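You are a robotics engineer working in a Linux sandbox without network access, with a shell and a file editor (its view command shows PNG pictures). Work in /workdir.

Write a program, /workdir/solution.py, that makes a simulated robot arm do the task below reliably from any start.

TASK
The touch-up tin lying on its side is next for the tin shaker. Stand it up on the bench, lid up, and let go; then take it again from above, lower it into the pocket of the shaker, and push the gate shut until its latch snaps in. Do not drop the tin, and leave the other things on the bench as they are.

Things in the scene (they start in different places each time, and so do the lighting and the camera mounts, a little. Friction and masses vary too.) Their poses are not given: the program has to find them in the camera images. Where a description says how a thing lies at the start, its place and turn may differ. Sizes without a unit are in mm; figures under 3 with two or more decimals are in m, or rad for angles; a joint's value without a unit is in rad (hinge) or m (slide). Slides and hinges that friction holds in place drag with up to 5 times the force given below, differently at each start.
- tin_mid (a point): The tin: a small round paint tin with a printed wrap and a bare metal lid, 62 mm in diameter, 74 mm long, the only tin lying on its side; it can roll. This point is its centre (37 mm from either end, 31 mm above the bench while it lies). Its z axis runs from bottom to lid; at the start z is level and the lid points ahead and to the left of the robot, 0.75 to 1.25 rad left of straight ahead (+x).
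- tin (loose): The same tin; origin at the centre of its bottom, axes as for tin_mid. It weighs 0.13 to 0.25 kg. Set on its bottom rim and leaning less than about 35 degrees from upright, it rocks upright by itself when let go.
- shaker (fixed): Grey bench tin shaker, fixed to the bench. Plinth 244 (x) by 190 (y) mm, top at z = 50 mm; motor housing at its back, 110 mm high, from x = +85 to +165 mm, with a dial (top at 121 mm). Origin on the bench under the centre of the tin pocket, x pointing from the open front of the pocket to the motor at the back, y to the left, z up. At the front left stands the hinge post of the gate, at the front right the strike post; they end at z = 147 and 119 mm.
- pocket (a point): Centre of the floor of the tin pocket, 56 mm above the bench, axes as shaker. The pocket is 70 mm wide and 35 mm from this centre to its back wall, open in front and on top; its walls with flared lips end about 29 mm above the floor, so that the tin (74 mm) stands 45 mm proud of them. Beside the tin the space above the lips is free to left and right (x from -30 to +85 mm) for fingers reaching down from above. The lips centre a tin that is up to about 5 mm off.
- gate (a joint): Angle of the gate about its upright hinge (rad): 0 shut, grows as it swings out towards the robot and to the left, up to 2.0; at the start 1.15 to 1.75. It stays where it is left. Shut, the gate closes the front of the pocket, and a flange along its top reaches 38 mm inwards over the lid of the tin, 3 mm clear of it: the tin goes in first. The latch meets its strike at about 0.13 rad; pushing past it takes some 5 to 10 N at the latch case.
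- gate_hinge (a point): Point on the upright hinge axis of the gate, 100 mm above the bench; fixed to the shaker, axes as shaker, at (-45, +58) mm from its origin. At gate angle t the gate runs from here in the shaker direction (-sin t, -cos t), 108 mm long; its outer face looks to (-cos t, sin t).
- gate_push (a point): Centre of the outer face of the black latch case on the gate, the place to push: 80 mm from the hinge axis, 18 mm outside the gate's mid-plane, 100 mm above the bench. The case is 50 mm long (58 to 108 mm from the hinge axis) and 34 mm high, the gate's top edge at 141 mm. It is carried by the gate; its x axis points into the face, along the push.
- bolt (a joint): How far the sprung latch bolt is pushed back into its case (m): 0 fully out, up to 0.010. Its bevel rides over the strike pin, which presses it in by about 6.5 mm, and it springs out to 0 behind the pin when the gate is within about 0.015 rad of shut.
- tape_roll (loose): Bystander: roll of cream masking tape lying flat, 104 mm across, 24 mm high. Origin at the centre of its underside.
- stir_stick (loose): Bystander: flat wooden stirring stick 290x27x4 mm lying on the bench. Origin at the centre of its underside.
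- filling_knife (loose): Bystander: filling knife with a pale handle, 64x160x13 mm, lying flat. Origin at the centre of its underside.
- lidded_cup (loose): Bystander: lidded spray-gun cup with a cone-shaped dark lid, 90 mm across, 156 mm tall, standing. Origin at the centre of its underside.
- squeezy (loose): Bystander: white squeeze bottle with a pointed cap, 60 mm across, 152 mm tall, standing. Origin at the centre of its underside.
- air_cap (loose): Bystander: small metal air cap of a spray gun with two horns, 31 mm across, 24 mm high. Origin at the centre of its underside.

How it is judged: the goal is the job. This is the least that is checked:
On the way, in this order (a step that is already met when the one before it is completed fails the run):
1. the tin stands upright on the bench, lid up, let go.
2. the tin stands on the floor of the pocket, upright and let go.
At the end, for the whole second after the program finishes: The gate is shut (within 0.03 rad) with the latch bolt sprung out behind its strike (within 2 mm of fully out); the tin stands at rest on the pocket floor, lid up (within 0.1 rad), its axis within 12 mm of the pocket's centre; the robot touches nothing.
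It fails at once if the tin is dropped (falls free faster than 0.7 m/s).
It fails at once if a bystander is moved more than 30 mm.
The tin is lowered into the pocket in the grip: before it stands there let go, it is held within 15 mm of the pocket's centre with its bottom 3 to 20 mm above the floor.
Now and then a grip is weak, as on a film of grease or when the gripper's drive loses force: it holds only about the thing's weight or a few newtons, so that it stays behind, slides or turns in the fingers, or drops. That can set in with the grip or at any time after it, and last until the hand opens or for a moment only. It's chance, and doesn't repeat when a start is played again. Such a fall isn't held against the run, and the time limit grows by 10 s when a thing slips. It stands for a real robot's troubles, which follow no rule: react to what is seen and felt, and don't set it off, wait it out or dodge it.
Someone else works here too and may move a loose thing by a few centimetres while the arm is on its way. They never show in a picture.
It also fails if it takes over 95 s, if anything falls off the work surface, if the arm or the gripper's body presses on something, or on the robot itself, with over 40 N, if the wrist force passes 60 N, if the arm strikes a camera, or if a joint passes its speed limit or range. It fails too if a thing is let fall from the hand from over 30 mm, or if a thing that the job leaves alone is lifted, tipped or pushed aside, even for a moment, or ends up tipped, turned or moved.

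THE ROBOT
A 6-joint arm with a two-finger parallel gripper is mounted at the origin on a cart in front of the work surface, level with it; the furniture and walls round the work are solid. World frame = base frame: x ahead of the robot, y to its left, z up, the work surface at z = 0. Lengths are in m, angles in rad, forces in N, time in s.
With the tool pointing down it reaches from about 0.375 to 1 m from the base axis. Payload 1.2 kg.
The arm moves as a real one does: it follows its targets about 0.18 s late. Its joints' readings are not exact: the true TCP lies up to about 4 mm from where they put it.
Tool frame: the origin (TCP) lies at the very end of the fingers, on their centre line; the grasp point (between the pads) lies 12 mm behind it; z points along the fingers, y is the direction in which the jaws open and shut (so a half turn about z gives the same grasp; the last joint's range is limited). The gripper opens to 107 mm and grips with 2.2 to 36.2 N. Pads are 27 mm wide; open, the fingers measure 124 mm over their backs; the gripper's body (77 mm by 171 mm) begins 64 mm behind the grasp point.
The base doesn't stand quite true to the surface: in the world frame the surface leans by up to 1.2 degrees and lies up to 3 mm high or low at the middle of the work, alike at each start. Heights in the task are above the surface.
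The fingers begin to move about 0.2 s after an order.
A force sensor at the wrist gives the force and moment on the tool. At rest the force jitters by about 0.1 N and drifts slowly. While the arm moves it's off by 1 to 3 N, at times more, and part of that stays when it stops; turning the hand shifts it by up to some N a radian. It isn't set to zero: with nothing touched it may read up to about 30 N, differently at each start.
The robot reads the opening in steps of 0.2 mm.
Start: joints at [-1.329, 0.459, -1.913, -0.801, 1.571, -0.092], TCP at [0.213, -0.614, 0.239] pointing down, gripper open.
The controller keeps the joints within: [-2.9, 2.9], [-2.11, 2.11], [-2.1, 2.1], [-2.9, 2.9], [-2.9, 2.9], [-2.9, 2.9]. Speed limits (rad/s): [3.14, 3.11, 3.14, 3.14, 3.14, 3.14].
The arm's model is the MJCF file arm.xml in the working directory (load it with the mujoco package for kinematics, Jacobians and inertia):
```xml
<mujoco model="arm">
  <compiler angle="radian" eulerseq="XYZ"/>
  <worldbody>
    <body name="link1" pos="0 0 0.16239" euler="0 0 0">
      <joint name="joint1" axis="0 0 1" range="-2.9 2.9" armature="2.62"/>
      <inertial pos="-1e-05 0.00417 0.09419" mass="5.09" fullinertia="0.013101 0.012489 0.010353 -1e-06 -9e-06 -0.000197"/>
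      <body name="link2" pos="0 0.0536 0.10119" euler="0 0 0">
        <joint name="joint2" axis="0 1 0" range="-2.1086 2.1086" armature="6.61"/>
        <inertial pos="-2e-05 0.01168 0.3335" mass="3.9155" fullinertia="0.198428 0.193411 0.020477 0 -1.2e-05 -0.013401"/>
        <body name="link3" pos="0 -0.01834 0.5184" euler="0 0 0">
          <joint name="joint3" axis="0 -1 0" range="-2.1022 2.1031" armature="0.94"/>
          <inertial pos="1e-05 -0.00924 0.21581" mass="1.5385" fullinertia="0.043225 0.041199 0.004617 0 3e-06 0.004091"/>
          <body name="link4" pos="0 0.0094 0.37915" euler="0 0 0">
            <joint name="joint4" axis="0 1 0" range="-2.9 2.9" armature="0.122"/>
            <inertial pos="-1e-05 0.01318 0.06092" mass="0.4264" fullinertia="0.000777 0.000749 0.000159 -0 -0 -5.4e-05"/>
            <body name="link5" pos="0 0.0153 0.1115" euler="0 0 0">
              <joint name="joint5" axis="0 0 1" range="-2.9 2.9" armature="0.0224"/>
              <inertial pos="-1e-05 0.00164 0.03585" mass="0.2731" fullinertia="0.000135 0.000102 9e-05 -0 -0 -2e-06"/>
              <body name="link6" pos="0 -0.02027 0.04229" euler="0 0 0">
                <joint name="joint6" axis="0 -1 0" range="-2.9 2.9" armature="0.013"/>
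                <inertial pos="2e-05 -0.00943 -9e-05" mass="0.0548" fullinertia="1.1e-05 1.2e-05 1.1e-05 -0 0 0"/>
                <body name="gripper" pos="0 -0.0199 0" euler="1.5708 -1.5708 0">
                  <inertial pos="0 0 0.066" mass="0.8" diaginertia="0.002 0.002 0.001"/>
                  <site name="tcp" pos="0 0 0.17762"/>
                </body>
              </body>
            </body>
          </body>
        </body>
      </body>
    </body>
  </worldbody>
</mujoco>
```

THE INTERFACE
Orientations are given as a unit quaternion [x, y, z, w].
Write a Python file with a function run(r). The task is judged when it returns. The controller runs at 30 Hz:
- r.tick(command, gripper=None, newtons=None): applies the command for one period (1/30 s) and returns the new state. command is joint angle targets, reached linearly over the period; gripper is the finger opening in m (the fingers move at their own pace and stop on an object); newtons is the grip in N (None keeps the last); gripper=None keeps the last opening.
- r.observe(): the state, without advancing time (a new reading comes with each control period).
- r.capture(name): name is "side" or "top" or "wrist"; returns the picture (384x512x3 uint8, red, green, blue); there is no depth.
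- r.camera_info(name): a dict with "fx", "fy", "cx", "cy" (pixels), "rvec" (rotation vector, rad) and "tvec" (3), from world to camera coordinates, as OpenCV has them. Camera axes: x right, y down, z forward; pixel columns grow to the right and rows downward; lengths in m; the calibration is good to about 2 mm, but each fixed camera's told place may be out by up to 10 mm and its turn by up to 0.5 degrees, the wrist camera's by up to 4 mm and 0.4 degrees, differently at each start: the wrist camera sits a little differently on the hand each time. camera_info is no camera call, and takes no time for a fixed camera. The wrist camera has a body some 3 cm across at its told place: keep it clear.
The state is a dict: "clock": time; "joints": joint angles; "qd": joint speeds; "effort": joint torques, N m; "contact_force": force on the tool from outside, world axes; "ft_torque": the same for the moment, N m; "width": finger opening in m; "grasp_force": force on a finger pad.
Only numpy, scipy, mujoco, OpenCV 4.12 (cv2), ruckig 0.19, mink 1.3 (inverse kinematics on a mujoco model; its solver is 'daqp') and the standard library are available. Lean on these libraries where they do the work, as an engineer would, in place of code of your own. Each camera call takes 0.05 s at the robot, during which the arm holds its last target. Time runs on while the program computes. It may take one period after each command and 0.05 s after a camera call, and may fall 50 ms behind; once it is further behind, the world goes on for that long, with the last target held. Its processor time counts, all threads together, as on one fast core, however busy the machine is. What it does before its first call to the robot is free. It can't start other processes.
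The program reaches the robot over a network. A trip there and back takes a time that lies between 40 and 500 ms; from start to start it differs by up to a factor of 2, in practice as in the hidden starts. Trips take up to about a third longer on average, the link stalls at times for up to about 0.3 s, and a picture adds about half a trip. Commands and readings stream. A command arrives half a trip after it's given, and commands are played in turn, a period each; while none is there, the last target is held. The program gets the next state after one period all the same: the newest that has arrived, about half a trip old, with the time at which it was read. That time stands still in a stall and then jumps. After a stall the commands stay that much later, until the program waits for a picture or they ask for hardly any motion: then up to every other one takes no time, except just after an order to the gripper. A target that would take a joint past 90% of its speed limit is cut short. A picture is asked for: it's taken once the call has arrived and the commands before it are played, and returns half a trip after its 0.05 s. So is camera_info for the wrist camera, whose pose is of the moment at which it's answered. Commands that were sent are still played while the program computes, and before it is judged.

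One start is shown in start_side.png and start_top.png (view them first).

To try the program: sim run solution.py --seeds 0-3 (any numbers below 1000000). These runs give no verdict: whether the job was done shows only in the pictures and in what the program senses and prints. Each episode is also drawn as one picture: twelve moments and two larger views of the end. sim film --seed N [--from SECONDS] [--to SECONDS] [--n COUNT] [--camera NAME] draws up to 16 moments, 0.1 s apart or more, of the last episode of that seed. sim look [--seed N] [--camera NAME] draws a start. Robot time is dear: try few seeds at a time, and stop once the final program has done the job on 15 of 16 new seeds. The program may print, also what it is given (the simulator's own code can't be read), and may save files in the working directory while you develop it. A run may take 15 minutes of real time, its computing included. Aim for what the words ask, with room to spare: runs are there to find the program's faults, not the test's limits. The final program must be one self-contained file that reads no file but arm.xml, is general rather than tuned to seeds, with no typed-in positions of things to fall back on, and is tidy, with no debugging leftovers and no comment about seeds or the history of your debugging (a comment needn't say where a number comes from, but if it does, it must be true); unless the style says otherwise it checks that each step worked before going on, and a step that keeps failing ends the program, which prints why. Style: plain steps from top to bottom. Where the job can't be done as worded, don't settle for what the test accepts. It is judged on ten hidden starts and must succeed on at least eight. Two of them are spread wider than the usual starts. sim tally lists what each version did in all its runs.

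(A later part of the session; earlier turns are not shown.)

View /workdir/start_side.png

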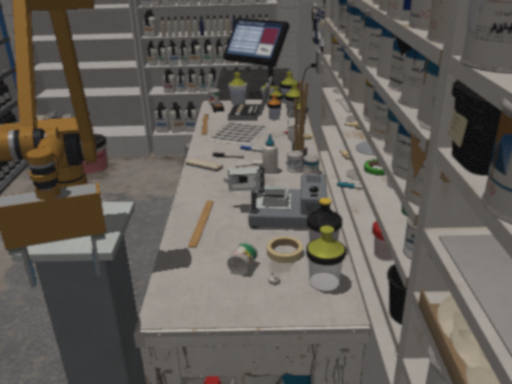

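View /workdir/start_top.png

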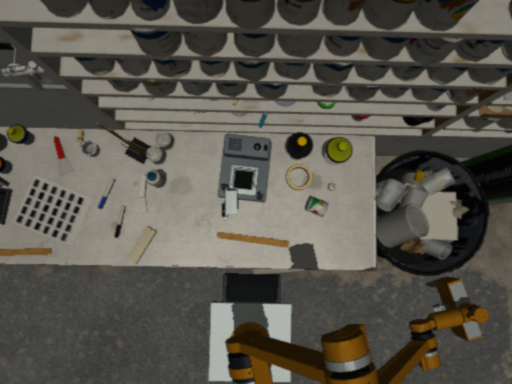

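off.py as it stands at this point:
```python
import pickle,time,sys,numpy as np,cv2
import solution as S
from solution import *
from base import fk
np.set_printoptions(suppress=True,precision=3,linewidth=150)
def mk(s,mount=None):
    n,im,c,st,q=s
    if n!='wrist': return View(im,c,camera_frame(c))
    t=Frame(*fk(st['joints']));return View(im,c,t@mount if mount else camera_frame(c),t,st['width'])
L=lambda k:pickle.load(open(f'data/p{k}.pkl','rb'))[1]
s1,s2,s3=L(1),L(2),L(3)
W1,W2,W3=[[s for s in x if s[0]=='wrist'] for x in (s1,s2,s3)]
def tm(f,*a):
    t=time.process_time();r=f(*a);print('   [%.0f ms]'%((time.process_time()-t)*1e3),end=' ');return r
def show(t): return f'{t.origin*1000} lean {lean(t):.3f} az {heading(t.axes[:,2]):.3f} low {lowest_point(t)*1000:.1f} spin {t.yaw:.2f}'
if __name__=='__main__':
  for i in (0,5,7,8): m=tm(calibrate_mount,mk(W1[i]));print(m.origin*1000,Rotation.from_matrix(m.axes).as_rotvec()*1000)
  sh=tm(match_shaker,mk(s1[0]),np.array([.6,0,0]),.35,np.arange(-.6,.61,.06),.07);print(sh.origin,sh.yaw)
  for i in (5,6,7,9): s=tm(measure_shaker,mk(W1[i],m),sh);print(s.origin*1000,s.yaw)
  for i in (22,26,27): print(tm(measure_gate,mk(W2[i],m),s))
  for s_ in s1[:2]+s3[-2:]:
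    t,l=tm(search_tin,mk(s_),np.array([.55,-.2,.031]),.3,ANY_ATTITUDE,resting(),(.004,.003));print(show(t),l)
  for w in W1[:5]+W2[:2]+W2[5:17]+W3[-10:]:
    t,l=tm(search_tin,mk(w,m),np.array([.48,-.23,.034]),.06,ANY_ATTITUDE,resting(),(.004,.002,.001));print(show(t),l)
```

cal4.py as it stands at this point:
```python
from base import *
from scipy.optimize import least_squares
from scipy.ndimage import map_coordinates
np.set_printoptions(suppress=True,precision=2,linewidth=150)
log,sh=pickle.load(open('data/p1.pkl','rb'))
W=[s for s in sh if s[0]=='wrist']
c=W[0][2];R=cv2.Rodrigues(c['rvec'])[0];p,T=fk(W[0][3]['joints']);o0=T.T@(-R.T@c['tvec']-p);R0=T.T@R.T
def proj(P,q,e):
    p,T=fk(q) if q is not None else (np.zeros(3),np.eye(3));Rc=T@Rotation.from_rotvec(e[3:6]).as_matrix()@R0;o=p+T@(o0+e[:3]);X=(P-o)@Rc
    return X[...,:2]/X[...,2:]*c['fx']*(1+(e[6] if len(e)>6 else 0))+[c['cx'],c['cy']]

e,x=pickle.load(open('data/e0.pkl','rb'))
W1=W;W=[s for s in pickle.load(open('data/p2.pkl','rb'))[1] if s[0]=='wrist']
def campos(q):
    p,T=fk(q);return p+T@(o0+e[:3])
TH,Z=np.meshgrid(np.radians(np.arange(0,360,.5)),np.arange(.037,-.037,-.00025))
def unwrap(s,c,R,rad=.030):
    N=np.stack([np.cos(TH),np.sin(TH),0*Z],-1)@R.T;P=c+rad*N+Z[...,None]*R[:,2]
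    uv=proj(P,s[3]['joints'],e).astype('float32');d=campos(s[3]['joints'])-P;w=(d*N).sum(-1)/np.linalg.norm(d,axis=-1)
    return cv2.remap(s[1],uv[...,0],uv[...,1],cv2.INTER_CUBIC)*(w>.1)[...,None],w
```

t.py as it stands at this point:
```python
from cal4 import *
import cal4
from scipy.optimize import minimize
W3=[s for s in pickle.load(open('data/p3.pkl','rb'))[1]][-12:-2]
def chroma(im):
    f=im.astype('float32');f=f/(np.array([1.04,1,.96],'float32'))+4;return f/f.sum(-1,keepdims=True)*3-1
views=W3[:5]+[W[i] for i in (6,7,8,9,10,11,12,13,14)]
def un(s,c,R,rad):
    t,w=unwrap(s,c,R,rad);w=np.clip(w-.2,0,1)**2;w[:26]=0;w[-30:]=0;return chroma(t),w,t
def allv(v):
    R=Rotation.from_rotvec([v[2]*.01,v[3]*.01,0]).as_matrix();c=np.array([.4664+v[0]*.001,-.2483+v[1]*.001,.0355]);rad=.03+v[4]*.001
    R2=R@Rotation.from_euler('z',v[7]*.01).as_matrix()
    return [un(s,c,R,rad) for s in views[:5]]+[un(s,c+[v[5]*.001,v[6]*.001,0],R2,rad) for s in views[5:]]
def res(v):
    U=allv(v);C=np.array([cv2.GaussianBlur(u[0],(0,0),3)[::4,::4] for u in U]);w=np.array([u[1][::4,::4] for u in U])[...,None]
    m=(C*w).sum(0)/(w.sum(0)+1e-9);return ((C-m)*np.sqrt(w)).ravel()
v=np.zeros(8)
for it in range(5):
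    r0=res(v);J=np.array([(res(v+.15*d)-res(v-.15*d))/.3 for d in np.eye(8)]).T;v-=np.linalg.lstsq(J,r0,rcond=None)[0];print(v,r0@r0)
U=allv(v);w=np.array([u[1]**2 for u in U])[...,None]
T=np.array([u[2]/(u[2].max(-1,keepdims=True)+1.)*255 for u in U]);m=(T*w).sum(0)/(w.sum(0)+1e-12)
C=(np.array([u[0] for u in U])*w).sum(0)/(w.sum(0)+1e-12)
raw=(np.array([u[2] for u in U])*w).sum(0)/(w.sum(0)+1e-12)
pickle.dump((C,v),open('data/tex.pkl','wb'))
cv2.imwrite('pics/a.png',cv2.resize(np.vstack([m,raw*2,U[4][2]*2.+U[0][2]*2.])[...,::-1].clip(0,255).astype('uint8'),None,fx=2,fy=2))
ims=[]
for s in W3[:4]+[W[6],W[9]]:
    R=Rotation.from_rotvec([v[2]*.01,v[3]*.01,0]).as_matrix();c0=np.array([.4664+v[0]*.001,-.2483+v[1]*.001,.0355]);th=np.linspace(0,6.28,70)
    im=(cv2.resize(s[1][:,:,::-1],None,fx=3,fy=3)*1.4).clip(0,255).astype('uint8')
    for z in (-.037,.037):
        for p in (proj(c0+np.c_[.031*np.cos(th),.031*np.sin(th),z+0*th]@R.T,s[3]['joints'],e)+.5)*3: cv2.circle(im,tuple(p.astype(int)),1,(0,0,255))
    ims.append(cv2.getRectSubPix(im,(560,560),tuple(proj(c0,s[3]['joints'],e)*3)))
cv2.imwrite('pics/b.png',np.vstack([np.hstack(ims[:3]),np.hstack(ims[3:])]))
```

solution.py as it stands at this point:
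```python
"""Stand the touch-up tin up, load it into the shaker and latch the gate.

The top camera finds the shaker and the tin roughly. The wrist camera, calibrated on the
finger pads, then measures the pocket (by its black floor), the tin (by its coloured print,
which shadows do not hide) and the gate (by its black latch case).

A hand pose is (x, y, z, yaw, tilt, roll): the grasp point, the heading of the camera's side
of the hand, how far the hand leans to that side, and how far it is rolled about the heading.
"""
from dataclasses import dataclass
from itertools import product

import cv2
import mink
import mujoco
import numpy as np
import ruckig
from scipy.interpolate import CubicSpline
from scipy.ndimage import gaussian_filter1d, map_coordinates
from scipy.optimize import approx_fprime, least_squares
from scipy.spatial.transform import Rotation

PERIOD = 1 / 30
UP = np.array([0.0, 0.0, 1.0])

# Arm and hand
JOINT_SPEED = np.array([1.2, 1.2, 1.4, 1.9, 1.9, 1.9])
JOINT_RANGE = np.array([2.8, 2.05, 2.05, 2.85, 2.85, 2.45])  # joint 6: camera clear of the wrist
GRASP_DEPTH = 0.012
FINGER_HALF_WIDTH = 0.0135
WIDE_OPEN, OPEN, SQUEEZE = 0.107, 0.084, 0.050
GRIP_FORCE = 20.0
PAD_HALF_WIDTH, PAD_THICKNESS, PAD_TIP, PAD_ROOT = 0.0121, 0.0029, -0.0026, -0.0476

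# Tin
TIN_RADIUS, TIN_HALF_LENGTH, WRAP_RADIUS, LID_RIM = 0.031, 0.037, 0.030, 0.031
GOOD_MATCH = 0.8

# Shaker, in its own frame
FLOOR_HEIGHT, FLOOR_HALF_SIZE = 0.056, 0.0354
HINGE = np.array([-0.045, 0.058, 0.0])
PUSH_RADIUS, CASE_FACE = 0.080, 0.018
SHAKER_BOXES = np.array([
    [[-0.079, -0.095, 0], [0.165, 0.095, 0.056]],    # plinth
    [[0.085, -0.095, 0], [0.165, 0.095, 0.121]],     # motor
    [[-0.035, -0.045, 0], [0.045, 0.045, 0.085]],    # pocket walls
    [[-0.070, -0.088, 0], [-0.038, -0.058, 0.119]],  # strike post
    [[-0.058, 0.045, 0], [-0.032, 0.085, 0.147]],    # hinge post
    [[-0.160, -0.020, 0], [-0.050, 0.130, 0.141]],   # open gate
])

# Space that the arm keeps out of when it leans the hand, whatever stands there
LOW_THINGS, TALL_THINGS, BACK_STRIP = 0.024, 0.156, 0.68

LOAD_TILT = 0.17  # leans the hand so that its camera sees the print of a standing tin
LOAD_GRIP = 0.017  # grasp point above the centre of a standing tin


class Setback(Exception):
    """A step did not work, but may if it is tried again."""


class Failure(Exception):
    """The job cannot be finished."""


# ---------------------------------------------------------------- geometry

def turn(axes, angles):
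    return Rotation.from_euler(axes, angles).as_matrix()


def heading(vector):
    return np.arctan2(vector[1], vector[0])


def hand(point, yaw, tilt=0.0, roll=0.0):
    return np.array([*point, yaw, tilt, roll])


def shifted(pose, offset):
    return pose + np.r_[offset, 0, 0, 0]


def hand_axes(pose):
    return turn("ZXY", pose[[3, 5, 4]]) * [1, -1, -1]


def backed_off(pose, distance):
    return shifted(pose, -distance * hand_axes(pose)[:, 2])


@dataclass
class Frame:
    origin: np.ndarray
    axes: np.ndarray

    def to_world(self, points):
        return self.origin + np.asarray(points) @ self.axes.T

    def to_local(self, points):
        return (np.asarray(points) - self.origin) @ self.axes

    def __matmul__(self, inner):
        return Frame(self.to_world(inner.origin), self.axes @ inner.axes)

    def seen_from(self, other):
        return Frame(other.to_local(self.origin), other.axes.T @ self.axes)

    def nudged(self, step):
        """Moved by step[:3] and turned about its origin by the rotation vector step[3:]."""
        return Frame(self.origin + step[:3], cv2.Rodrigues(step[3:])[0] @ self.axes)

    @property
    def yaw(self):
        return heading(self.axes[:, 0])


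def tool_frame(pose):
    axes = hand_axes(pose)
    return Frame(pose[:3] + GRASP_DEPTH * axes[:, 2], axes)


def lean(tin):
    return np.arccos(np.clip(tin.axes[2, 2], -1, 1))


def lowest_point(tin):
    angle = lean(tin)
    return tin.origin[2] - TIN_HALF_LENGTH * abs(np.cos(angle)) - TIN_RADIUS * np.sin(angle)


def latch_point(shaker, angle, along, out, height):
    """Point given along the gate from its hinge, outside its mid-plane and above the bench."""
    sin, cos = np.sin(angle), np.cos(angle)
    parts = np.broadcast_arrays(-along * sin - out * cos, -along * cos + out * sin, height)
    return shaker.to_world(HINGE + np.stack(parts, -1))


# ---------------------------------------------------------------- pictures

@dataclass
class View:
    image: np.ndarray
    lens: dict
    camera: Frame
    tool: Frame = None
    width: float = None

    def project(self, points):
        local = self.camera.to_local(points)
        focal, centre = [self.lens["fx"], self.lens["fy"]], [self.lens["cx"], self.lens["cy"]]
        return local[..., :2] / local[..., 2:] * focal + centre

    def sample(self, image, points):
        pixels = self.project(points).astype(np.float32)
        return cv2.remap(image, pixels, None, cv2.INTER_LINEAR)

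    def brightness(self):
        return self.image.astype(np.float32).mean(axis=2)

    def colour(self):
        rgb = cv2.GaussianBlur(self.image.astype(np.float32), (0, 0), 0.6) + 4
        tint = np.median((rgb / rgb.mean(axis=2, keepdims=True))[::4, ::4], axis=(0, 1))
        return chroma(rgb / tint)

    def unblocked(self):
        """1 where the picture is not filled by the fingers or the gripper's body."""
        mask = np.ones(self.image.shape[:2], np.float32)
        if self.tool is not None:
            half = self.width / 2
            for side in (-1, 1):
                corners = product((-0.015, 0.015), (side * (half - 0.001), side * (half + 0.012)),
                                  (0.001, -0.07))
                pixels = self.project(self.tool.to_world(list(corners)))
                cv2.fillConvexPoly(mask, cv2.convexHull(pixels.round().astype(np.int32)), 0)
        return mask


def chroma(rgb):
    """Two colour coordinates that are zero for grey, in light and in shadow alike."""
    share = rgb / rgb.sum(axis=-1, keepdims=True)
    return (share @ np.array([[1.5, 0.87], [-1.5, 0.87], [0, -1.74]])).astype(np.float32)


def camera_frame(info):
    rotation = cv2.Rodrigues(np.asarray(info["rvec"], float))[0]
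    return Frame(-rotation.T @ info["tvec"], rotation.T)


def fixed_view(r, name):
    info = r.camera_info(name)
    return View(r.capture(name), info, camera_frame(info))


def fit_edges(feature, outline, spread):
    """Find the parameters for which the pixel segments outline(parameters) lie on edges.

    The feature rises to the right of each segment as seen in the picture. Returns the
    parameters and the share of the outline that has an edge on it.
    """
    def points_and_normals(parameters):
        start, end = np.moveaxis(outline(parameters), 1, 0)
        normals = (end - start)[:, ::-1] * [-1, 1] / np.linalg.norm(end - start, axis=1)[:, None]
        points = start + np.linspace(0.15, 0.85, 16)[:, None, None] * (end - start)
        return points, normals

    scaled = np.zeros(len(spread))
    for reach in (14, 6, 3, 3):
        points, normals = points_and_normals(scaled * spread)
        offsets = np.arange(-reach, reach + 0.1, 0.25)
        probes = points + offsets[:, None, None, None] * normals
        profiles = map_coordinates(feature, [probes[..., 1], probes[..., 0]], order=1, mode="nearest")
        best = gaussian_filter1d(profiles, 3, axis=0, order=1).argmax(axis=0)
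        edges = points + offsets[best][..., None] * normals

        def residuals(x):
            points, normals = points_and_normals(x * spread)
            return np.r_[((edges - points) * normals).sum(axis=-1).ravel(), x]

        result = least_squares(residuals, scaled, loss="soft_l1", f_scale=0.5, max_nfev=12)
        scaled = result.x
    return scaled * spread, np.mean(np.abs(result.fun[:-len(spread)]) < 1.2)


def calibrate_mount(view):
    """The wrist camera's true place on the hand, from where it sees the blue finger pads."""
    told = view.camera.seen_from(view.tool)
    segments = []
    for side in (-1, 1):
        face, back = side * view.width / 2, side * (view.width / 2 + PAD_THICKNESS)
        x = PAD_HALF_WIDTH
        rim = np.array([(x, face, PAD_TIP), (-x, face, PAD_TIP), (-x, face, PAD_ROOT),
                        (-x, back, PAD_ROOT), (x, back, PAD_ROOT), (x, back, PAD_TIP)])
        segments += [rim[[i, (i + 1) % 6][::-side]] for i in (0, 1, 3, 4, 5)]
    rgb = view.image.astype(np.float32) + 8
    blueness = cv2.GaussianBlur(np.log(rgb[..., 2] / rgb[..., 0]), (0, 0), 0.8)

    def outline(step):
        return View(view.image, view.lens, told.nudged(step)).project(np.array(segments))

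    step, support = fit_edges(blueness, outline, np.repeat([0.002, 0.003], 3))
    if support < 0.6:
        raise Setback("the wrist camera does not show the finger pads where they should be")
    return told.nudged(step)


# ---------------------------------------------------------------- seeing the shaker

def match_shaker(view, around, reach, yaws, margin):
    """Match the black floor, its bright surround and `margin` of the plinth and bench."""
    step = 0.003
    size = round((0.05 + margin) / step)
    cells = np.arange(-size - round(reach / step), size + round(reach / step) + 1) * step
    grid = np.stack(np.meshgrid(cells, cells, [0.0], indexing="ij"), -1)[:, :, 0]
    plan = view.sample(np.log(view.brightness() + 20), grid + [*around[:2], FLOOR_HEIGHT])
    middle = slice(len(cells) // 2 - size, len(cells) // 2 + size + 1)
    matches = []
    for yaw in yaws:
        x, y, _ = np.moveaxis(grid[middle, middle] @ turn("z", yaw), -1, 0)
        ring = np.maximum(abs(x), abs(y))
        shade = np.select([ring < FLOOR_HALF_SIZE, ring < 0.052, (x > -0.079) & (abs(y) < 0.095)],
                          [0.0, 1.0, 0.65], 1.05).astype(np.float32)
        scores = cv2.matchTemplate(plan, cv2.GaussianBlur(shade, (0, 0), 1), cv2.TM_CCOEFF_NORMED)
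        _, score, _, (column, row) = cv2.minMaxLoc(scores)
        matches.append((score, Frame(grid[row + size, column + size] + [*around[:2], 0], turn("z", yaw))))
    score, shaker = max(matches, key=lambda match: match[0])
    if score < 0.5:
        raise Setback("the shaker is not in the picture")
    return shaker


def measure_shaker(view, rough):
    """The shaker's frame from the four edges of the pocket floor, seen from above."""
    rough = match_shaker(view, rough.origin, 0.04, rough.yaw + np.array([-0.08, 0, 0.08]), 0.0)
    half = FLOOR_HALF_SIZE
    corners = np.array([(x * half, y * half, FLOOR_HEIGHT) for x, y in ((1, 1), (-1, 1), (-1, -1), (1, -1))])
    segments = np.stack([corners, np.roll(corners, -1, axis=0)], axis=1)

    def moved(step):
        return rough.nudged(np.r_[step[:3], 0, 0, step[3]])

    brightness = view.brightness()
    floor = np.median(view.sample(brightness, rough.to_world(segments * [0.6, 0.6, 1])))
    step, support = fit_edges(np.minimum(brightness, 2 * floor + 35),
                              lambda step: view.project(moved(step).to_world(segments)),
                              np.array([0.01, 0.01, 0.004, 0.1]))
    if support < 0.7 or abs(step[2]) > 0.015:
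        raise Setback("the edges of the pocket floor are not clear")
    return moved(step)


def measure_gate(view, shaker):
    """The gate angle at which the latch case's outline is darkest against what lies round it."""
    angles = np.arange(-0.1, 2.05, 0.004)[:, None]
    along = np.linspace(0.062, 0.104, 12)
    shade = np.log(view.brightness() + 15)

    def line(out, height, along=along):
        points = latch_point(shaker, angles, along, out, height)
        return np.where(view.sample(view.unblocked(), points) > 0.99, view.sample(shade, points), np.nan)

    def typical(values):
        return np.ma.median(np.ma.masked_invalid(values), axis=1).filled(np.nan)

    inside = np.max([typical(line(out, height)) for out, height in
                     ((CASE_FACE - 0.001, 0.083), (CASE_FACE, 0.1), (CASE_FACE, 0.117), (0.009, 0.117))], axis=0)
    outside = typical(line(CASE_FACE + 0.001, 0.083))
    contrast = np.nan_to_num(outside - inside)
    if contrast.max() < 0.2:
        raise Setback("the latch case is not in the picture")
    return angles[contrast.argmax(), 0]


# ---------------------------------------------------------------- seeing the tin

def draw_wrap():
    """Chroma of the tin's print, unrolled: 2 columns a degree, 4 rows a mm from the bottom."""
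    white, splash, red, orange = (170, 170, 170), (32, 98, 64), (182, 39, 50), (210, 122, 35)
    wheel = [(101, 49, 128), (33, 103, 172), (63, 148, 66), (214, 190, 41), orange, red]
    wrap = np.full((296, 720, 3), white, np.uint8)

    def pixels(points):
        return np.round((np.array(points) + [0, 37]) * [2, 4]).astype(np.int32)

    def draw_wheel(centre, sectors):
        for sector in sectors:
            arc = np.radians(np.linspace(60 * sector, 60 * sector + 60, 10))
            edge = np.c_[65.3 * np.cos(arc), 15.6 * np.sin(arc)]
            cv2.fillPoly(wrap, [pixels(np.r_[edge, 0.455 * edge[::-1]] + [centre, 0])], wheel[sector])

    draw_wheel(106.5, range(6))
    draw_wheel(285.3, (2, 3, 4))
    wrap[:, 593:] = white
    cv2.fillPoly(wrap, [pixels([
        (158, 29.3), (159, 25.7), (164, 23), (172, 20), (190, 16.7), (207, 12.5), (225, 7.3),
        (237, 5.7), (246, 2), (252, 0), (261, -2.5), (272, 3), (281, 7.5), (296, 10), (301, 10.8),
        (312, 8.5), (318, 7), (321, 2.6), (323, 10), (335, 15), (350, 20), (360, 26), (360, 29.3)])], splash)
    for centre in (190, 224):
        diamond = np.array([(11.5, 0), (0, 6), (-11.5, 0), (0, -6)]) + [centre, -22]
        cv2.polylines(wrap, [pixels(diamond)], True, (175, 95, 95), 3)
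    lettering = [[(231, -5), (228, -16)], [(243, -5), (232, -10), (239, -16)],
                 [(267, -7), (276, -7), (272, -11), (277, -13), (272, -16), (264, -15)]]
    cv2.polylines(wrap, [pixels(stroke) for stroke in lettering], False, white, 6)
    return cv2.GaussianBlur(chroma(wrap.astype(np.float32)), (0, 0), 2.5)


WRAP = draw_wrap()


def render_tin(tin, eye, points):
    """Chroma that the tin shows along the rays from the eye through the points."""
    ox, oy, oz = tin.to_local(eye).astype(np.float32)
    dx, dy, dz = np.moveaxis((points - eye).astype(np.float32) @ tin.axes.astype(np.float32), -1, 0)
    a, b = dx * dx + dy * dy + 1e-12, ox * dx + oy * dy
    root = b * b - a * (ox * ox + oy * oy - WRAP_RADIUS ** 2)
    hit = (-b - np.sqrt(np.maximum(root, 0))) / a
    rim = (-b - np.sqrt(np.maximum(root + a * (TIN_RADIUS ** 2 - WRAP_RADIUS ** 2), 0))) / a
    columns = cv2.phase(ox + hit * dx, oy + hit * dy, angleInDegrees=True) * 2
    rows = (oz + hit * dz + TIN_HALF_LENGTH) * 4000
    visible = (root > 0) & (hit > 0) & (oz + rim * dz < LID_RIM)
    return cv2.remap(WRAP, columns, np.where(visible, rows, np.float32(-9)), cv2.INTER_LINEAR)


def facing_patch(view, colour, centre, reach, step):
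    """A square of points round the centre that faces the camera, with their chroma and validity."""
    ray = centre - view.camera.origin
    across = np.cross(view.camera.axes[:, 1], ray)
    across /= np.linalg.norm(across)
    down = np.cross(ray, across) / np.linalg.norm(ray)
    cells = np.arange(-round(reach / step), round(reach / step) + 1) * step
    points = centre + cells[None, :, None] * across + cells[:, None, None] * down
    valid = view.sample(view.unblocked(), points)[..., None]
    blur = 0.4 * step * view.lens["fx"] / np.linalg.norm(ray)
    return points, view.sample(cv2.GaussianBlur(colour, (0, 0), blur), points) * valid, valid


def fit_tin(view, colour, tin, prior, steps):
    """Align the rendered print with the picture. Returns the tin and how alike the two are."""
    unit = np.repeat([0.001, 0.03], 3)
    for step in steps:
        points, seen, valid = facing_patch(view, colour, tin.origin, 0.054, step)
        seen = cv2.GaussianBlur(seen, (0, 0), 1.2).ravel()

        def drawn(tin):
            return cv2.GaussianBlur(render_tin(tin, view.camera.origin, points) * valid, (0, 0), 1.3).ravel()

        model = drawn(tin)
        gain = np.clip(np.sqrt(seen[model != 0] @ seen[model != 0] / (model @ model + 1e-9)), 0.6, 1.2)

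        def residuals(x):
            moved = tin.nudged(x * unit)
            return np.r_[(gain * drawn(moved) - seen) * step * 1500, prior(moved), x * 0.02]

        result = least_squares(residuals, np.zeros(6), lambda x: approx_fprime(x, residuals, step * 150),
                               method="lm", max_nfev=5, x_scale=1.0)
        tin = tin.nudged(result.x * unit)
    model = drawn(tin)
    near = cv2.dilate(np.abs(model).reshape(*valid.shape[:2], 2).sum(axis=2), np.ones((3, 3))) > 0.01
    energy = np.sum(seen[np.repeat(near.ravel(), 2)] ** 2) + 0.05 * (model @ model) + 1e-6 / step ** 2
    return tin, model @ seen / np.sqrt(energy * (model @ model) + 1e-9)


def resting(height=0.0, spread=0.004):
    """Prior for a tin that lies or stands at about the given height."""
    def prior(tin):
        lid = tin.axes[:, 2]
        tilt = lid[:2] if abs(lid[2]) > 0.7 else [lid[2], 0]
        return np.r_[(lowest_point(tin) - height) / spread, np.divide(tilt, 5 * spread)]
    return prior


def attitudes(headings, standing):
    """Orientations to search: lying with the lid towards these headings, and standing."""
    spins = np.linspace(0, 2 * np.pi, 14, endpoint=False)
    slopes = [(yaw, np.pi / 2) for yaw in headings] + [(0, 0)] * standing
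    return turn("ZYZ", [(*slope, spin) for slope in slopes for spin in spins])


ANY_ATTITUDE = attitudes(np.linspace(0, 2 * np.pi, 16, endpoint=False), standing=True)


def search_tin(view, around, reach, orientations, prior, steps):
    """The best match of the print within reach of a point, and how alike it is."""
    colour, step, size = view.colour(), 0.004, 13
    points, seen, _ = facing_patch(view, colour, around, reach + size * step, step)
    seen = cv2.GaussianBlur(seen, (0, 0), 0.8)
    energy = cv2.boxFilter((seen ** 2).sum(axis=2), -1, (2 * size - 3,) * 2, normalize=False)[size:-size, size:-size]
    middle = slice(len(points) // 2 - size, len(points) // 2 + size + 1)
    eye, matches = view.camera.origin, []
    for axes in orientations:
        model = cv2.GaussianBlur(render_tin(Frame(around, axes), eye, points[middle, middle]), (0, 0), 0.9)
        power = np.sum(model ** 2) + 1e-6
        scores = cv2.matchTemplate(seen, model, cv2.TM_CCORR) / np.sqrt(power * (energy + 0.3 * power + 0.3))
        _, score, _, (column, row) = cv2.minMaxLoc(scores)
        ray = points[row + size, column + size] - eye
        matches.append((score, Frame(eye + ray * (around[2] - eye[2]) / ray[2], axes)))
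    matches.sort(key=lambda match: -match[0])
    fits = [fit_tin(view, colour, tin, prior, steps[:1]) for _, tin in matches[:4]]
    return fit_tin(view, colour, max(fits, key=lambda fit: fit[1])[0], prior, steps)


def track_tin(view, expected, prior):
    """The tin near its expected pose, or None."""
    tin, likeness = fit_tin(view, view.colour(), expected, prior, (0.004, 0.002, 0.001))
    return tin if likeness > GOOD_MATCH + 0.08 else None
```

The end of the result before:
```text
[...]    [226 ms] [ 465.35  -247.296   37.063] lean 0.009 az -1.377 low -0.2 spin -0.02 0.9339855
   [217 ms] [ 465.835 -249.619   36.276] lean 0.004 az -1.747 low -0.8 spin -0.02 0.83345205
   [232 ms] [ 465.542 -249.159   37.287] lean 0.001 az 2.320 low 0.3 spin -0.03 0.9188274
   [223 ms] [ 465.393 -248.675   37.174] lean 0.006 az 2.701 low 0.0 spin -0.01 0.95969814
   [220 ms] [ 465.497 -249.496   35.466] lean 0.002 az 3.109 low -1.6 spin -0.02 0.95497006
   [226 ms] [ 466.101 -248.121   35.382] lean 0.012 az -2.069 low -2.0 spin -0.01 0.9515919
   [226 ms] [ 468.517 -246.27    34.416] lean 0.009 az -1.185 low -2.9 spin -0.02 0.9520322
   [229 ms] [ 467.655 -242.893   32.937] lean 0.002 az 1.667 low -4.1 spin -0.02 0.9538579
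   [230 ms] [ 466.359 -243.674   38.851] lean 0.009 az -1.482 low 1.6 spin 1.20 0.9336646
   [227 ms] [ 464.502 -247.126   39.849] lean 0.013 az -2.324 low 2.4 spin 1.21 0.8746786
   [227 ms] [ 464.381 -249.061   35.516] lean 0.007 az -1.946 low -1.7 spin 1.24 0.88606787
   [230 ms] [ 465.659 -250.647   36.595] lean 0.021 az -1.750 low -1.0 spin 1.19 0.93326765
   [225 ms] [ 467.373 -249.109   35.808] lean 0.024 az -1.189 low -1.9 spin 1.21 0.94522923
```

```bash
cd /workdir; python - <<'E'
s=open('solution.py').read()
a=s.index("def fit_edges");b=s.index("# ---------------------------------------------------------------- seeing the shaker")
s=s[:a]+'''def fit_edges(features, outlines, spread):
    """Find the parameters for which the pixel segments outlines(parameters) lie on edges.

    There is one outline for each feature image, and the feature rises to the right of each
    segment as seen in the picture. Returns the parameters and, for each outline, the share
    of it that has an edge on it.
    """
    def points_and_normals(scaled):
        for outline in outlines(scaled * spread):
            start, along = outline[:, 0], outline[:, 1] - outline[:, 0]
            yield (start + np.linspace(0.15, 0.85, 16)[:, None, None] * along,
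                   along[:, ::-1] * [-1, 1] / np.linalg.norm(along, axis=1)[:, None])

    def gaps(scaled):
        return [((found - points) * normals).sum(axis=-1).ravel()
                for found, (points, normals) in zip(edges, points_and_normals(scaled))]

    scaled = np.zeros(len(spread))
    for reach in (14, 6, 3, 3):
        offsets, edges = np.arange(-reach, reach + 0.1, 0.125), []
        for feature, (points, normals) in zip(features, points_and_normals(scaled)):
            probes = points + offsets[:, None, None, None] * normals
            profiles = map_coordinates(feature, [probes[..., 1], probes[..., 0]], order=1, mode="nearest")
            steepest = gaussian_filter1d(profiles, 6, axis=0, order=1).argmax(axis=0)
            edges.append(points + offsets[steepest][..., None] * normals)
        scaled = least_squares(lambda x: np.concatenate([*gaps(x), x]), scaled,
                               loss="soft_l1", f_scale=0.5, max_nfev=10).x
    return scaled * spread, [np.mean(np.abs(gap) < 1.2) for gap in gaps(scaled)]


def pad_edges(width):
    """Edges of the two blue finger pads that the wrist camera sees, in the tool frame."""
    segments, x = [], PAD_HALF_WIDTH
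    for side in (-1, 1):
        face, back = side * width / 2, side * (width / 2 + PAD_THICKNESS)
        rim = np.array([(x, face, PAD_TIP), (-x, face, PAD_TIP), (-x, face, PAD_ROOT),
                        (-x, back, PAD_ROOT), (x, back, PAD_ROOT), (x, back, PAD_TIP)])
        segments += [rim[[i, (i + 1) % 6][::-side]] for i in (0, 1, 3, 4, 5)]
    return np.array(segments)


'''+s[b:]
a=s.index("def measure_shaker");b=s.index("def measure_gate")
s=s[:a]+'''def measure_shaker(views, rough):
    """The shaker's frame and the wrist camera's true place on the hand, fitted together.

    The views show the finger pads, and the edges of the pocket floor from different heights.
    """
    rough = match_shaker(views[0], rough.origin, 0.04, rough.yaw + np.array([-0.08, 0, 0.08]), 0.0)
    told = views[0].camera.seen_from(views[0].tool)
    corners = np.array([(1, 1, 0), (-1, 1, 0), (-1, -1, 0), (1, -1, 0)]) * FLOOR_HALF_SIZE + FLOOR_HEIGHT * UP
    floor_edges = np.stack([corners, np.roll(corners, -1, axis=0)], axis=1)
    features = []
    for view in views:
        rgb, brightness = view.image.astype(np.float32) + 8, view.brightness()
        black = np.median(view.sample(brightness, rough.to_world(floor_edges * [0.5, 0.5, 1])))
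        features += [cv2.GaussianBlur(np.log(rgb[..., 2] / rgb[..., 0]), (0, 0), 0.8),
                     np.minimum(brightness, 2 * black + 35)]

    def frames(step):
        return rough.nudged(np.r_[step[:3], 0, 0, step[3]]), told.nudged(step[4:])

    def outlines(step):
        shaker, mount = frames(step)
        for view in views:
            view = replace(view, camera=view.tool @ mount)
            yield view.project(view.tool.to_world(pad_edges(view.width)))
            yield view.project(shaker.to_world(floor_edges))

    step, support = fit_edges(features, outlines, np.repeat([0.01, 0.004, 0.1, 0.002, 0.003], [2, 1, 1, 3, 3]))
    if min(support) < 0.6 or abs(step[2]) > 0.015:
        raise Setback("the edges of the pocket floor or of the finger pads are not clear")
    return frames(step)


'''+s[b:]
s=s.replace("from dataclasses import dataclass","from dataclasses import dataclass, replace")
open('solution.py','w').write(s)
E
cat > t.py <<'E'
from off import *
sh=match_shaker(mk(s1[0]),np.array([.6,0,0]),.35,np.arange(-.6,.61,.06),.07)
for ii in [(5,7),(6,7),(6,9),(5,6,7,9)]:
    s,m=tm(measure_shaker,[mk(W1[i]) for i in ii],sh);print(s.origin*1000,s.yaw,m.origin*1000,Rotation.from_matrix(m.axes).as_rotvec()*1000)
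import cal4
m=Frame(cal4.o0+cal4.e[:3],Rotation.from_rotvec(cal4.e[3:6]).as_matrix()@cal4.R0);s=Frame(np.array([.62005,.08,-.0001]),turn('z',-.2393));print(m.origin*1000,Rotation.from_matrix(m.axes).as_rotvec()*1000)
ims=[]
for i,t in ((22,1.55),(26,0),(27,0)):
    v=mk(W2[i],m);print(measure_gate(v,s));im=(cv2.resize(v.image[:,:,::-1],None,fx=4,fy=4,interpolation=cv2.INTER_CUBIC)*1.7).clip(0,255).astype('uint8')
    for out,col in((.018,(0,0,255)),(.002,(0,255,0))):
        P=latch_point(s,t,np.array([.058,.108,.108,.058]),out,np.array([.083,.083,.117,.117]));uv=(v.project(P)+.5)*4;cv2.polylines(im,[uv.astype('int32')],True,col)
    ims.append(cv2.getRectSubPix(im,(600,500),tuple(uv.mean(0))))
cv2.imwrite('pics/b.png',np.hstack(ims))
TH,Z=np.meshgrid(np.radians(np.arange(0,360,.5)),np.arange(-.037,.037,.00025));acc=0;ws=0;rows=[]
for w in W1[:3]+W3[-10:]+W2[6:15]:
    v=mk(w,m);t,l=search_tin(v,np.array([.467,-.248,.034]),.02,ANY_ATTITUDE,resting(-.001,.002),(.004,.002,.001));print(show(t),l)
    N=np.stack([np.cos(TH),np.sin(TH),0*Z],-1);P=t.to_world(N*.03+Z[...,None]*UP);d=v.camera.origin-P;c=(d*(N@t.axes.T)).sum(-1)/np.linalg.norm(d,axis=-1)
    wt=np.clip(c-.12,0,1)[...,None]**3*v.sample(v.unblocked(),P)[...,None];acc=acc+wt*v.sample(v.colour(),P);ws=ws+wt
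C=acc/(ws+1e-12)
def vis(C): return np.clip(128+200*np.stack([-C[...,1]*1.15,-C[...,0]+C[...,1]*.58,C[...,0]+C[...,1]*.58],-1),0,255)[::-1].astype('uint8')
cv2.imwrite('pics/a.png',cv2.resize(np.vstack([vis(C),vis(WRAP),vis((C-WRAP)*2)]),None,fx=2,fy=2))
for n,(th,z) in dict(splash=(250,20),purple=(152,5),blue=(106,11),green=(62,5),yellow=(62,-5),orange=(106,-11),red=(152,-5),white=(20,-10)).items():
    i,j=int((z+37)*4),int(th*2);print(n,C[i-4:i+5,j-8:j+9].mean((0,1)),WRAP[i,j])
E
OMP_NUM_THREADS=1 python t.py
```

View /workdir/pics/a.png

View /workdir/pics/b.png

```text
   [93 ms] [621.466  79.375  -0.184] -0.24055289655863243 [  72.204   -9.279 -156.618] [-202.572 -203.059 1566.337]
   [77 ms] [621.839  79.306  -0.651] -0.24036558891797025 [  72.458   -9.156 -156.489] [-203.678 -205.092 1566.893]
   [86 ms] [622.101  79.475  -0.849] -0.24066860678381402 [  72.506   -9.215 -156.451] [-204.262 -204.924 1567.045]
   [155 ms] [621.726  79.424  -0.419] -0.24063088221515128 [  72.339   -9.245 -156.544] [-203.322 -203.891 1566.738]
[  71.3   -10.16 -156.81] [-201.61 -193.39 1566.21]
1.5880000000000014
-0.031999999999999945
0.004000000000000087
[ 465.91 -248.2    29.02] lean 1.572 az 0.887 low -2.0 spin -0.69 0.9511213
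[ 466.52 -248.55   29.87] lean 1.570 az 0.886 low -1.1 spin -0.68 0.95765185
[ 467.01 -248.17   30.2 ] lean 1.566 az 0.886 low -1.0 spin -0.68 0.9481918
[ 465.92 -247.36   36.67] lean 0.004 az -2.814 low -0.5 spin 0.01 0.95813185
[ 464.3  -248.06   35.52] lean 0.001 az -2.673 low -1.5 spin -0.02 0.9545648
[ 464.95 -247.74   34.94] lean 0.006 az -1.957 low -2.2 spin -0.00 0.95021075
[ 466.66 -247.65   34.82] lean 0.005 az -1.350 low -2.3 spin -0.02 0.9506685
[ 466.26 -247.22   35.03] lean 0.002 az -1.200 low -2.0 spin -0.01 0.9523867
[ 466.88 -245.32   37.49] lean 0.003 az -1.171 low 0.4 spin 1.22 0.9363129
[ 467.31 -247.01   37.29] lean 0.003 az 0.596 low 0.2 spin 1.26 0.708403
[ 465.56 -248.29   35.24] lean 0.003 az -2.380 low -1.8 spin 1.33 0.7974865
[ 466.58 -250.91   34.96] lean 0.008 az -1.713 low -2.3 spin 1.18 0.932936
[ 468.1  -249.82   34.91] lean 0.007 az -1.133 low -2.3 spin 1.20 0.9428581
[ 466.35 -248.5    35.1 ] lean 0.005 az -1.809 low -2.1 spin -0.02 0.9459657
[ 465.68 -248.07   36.9 ] lean 0.000 az -2.169 low -0.1 spin -0.02 0.92087483
[ 465.36 -248.14   36.7 ] lean 0.001 az -2.329 low -0.3 spin -0.02 0.93650514
[ 464.89 -248.06   36.64] lean 0.003 az -1.585 low -0.4 spin -0.02 0.9360243
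[ 464.94 -247.76   36.59] lean 0.003 az -1.321 low -0.5 spin -0.00 0.92747855
[ 464.98 -248.19   35.83] lean 0.001 az -0.315 low -1.2 spin -0.02 0.92719007
[ 464.69 -248.08   36.05] lean 0.008 az -1.355 low -1.2 spin 0.00 0.93854314
[ 465.5  -248.1    35.83] lean 0.005 az -1.273 low -1.3 spin -0.03 0.9393971
[ 465.44 -248.17   36.19] lean 0.004 az -1.520 low -0.9 spin -0.02 0.9361724
splash [-0.4  -0.02] [-0.51  0.01]
purple [ 0.2  -0.26] [ 0.28 -0.33]
blue [-0.29 -0.49] [-0.34 -0.59]
green [-0.39  0.2 ] [-0.46  0.25]
yellow [0.07 0.59] [0.08 0.63]
orange [0.29 0.56] [0.36 0.62]
red [0.63 0.31] [0.79 0.39]
white [0.   0.01] [0. 0.]
```

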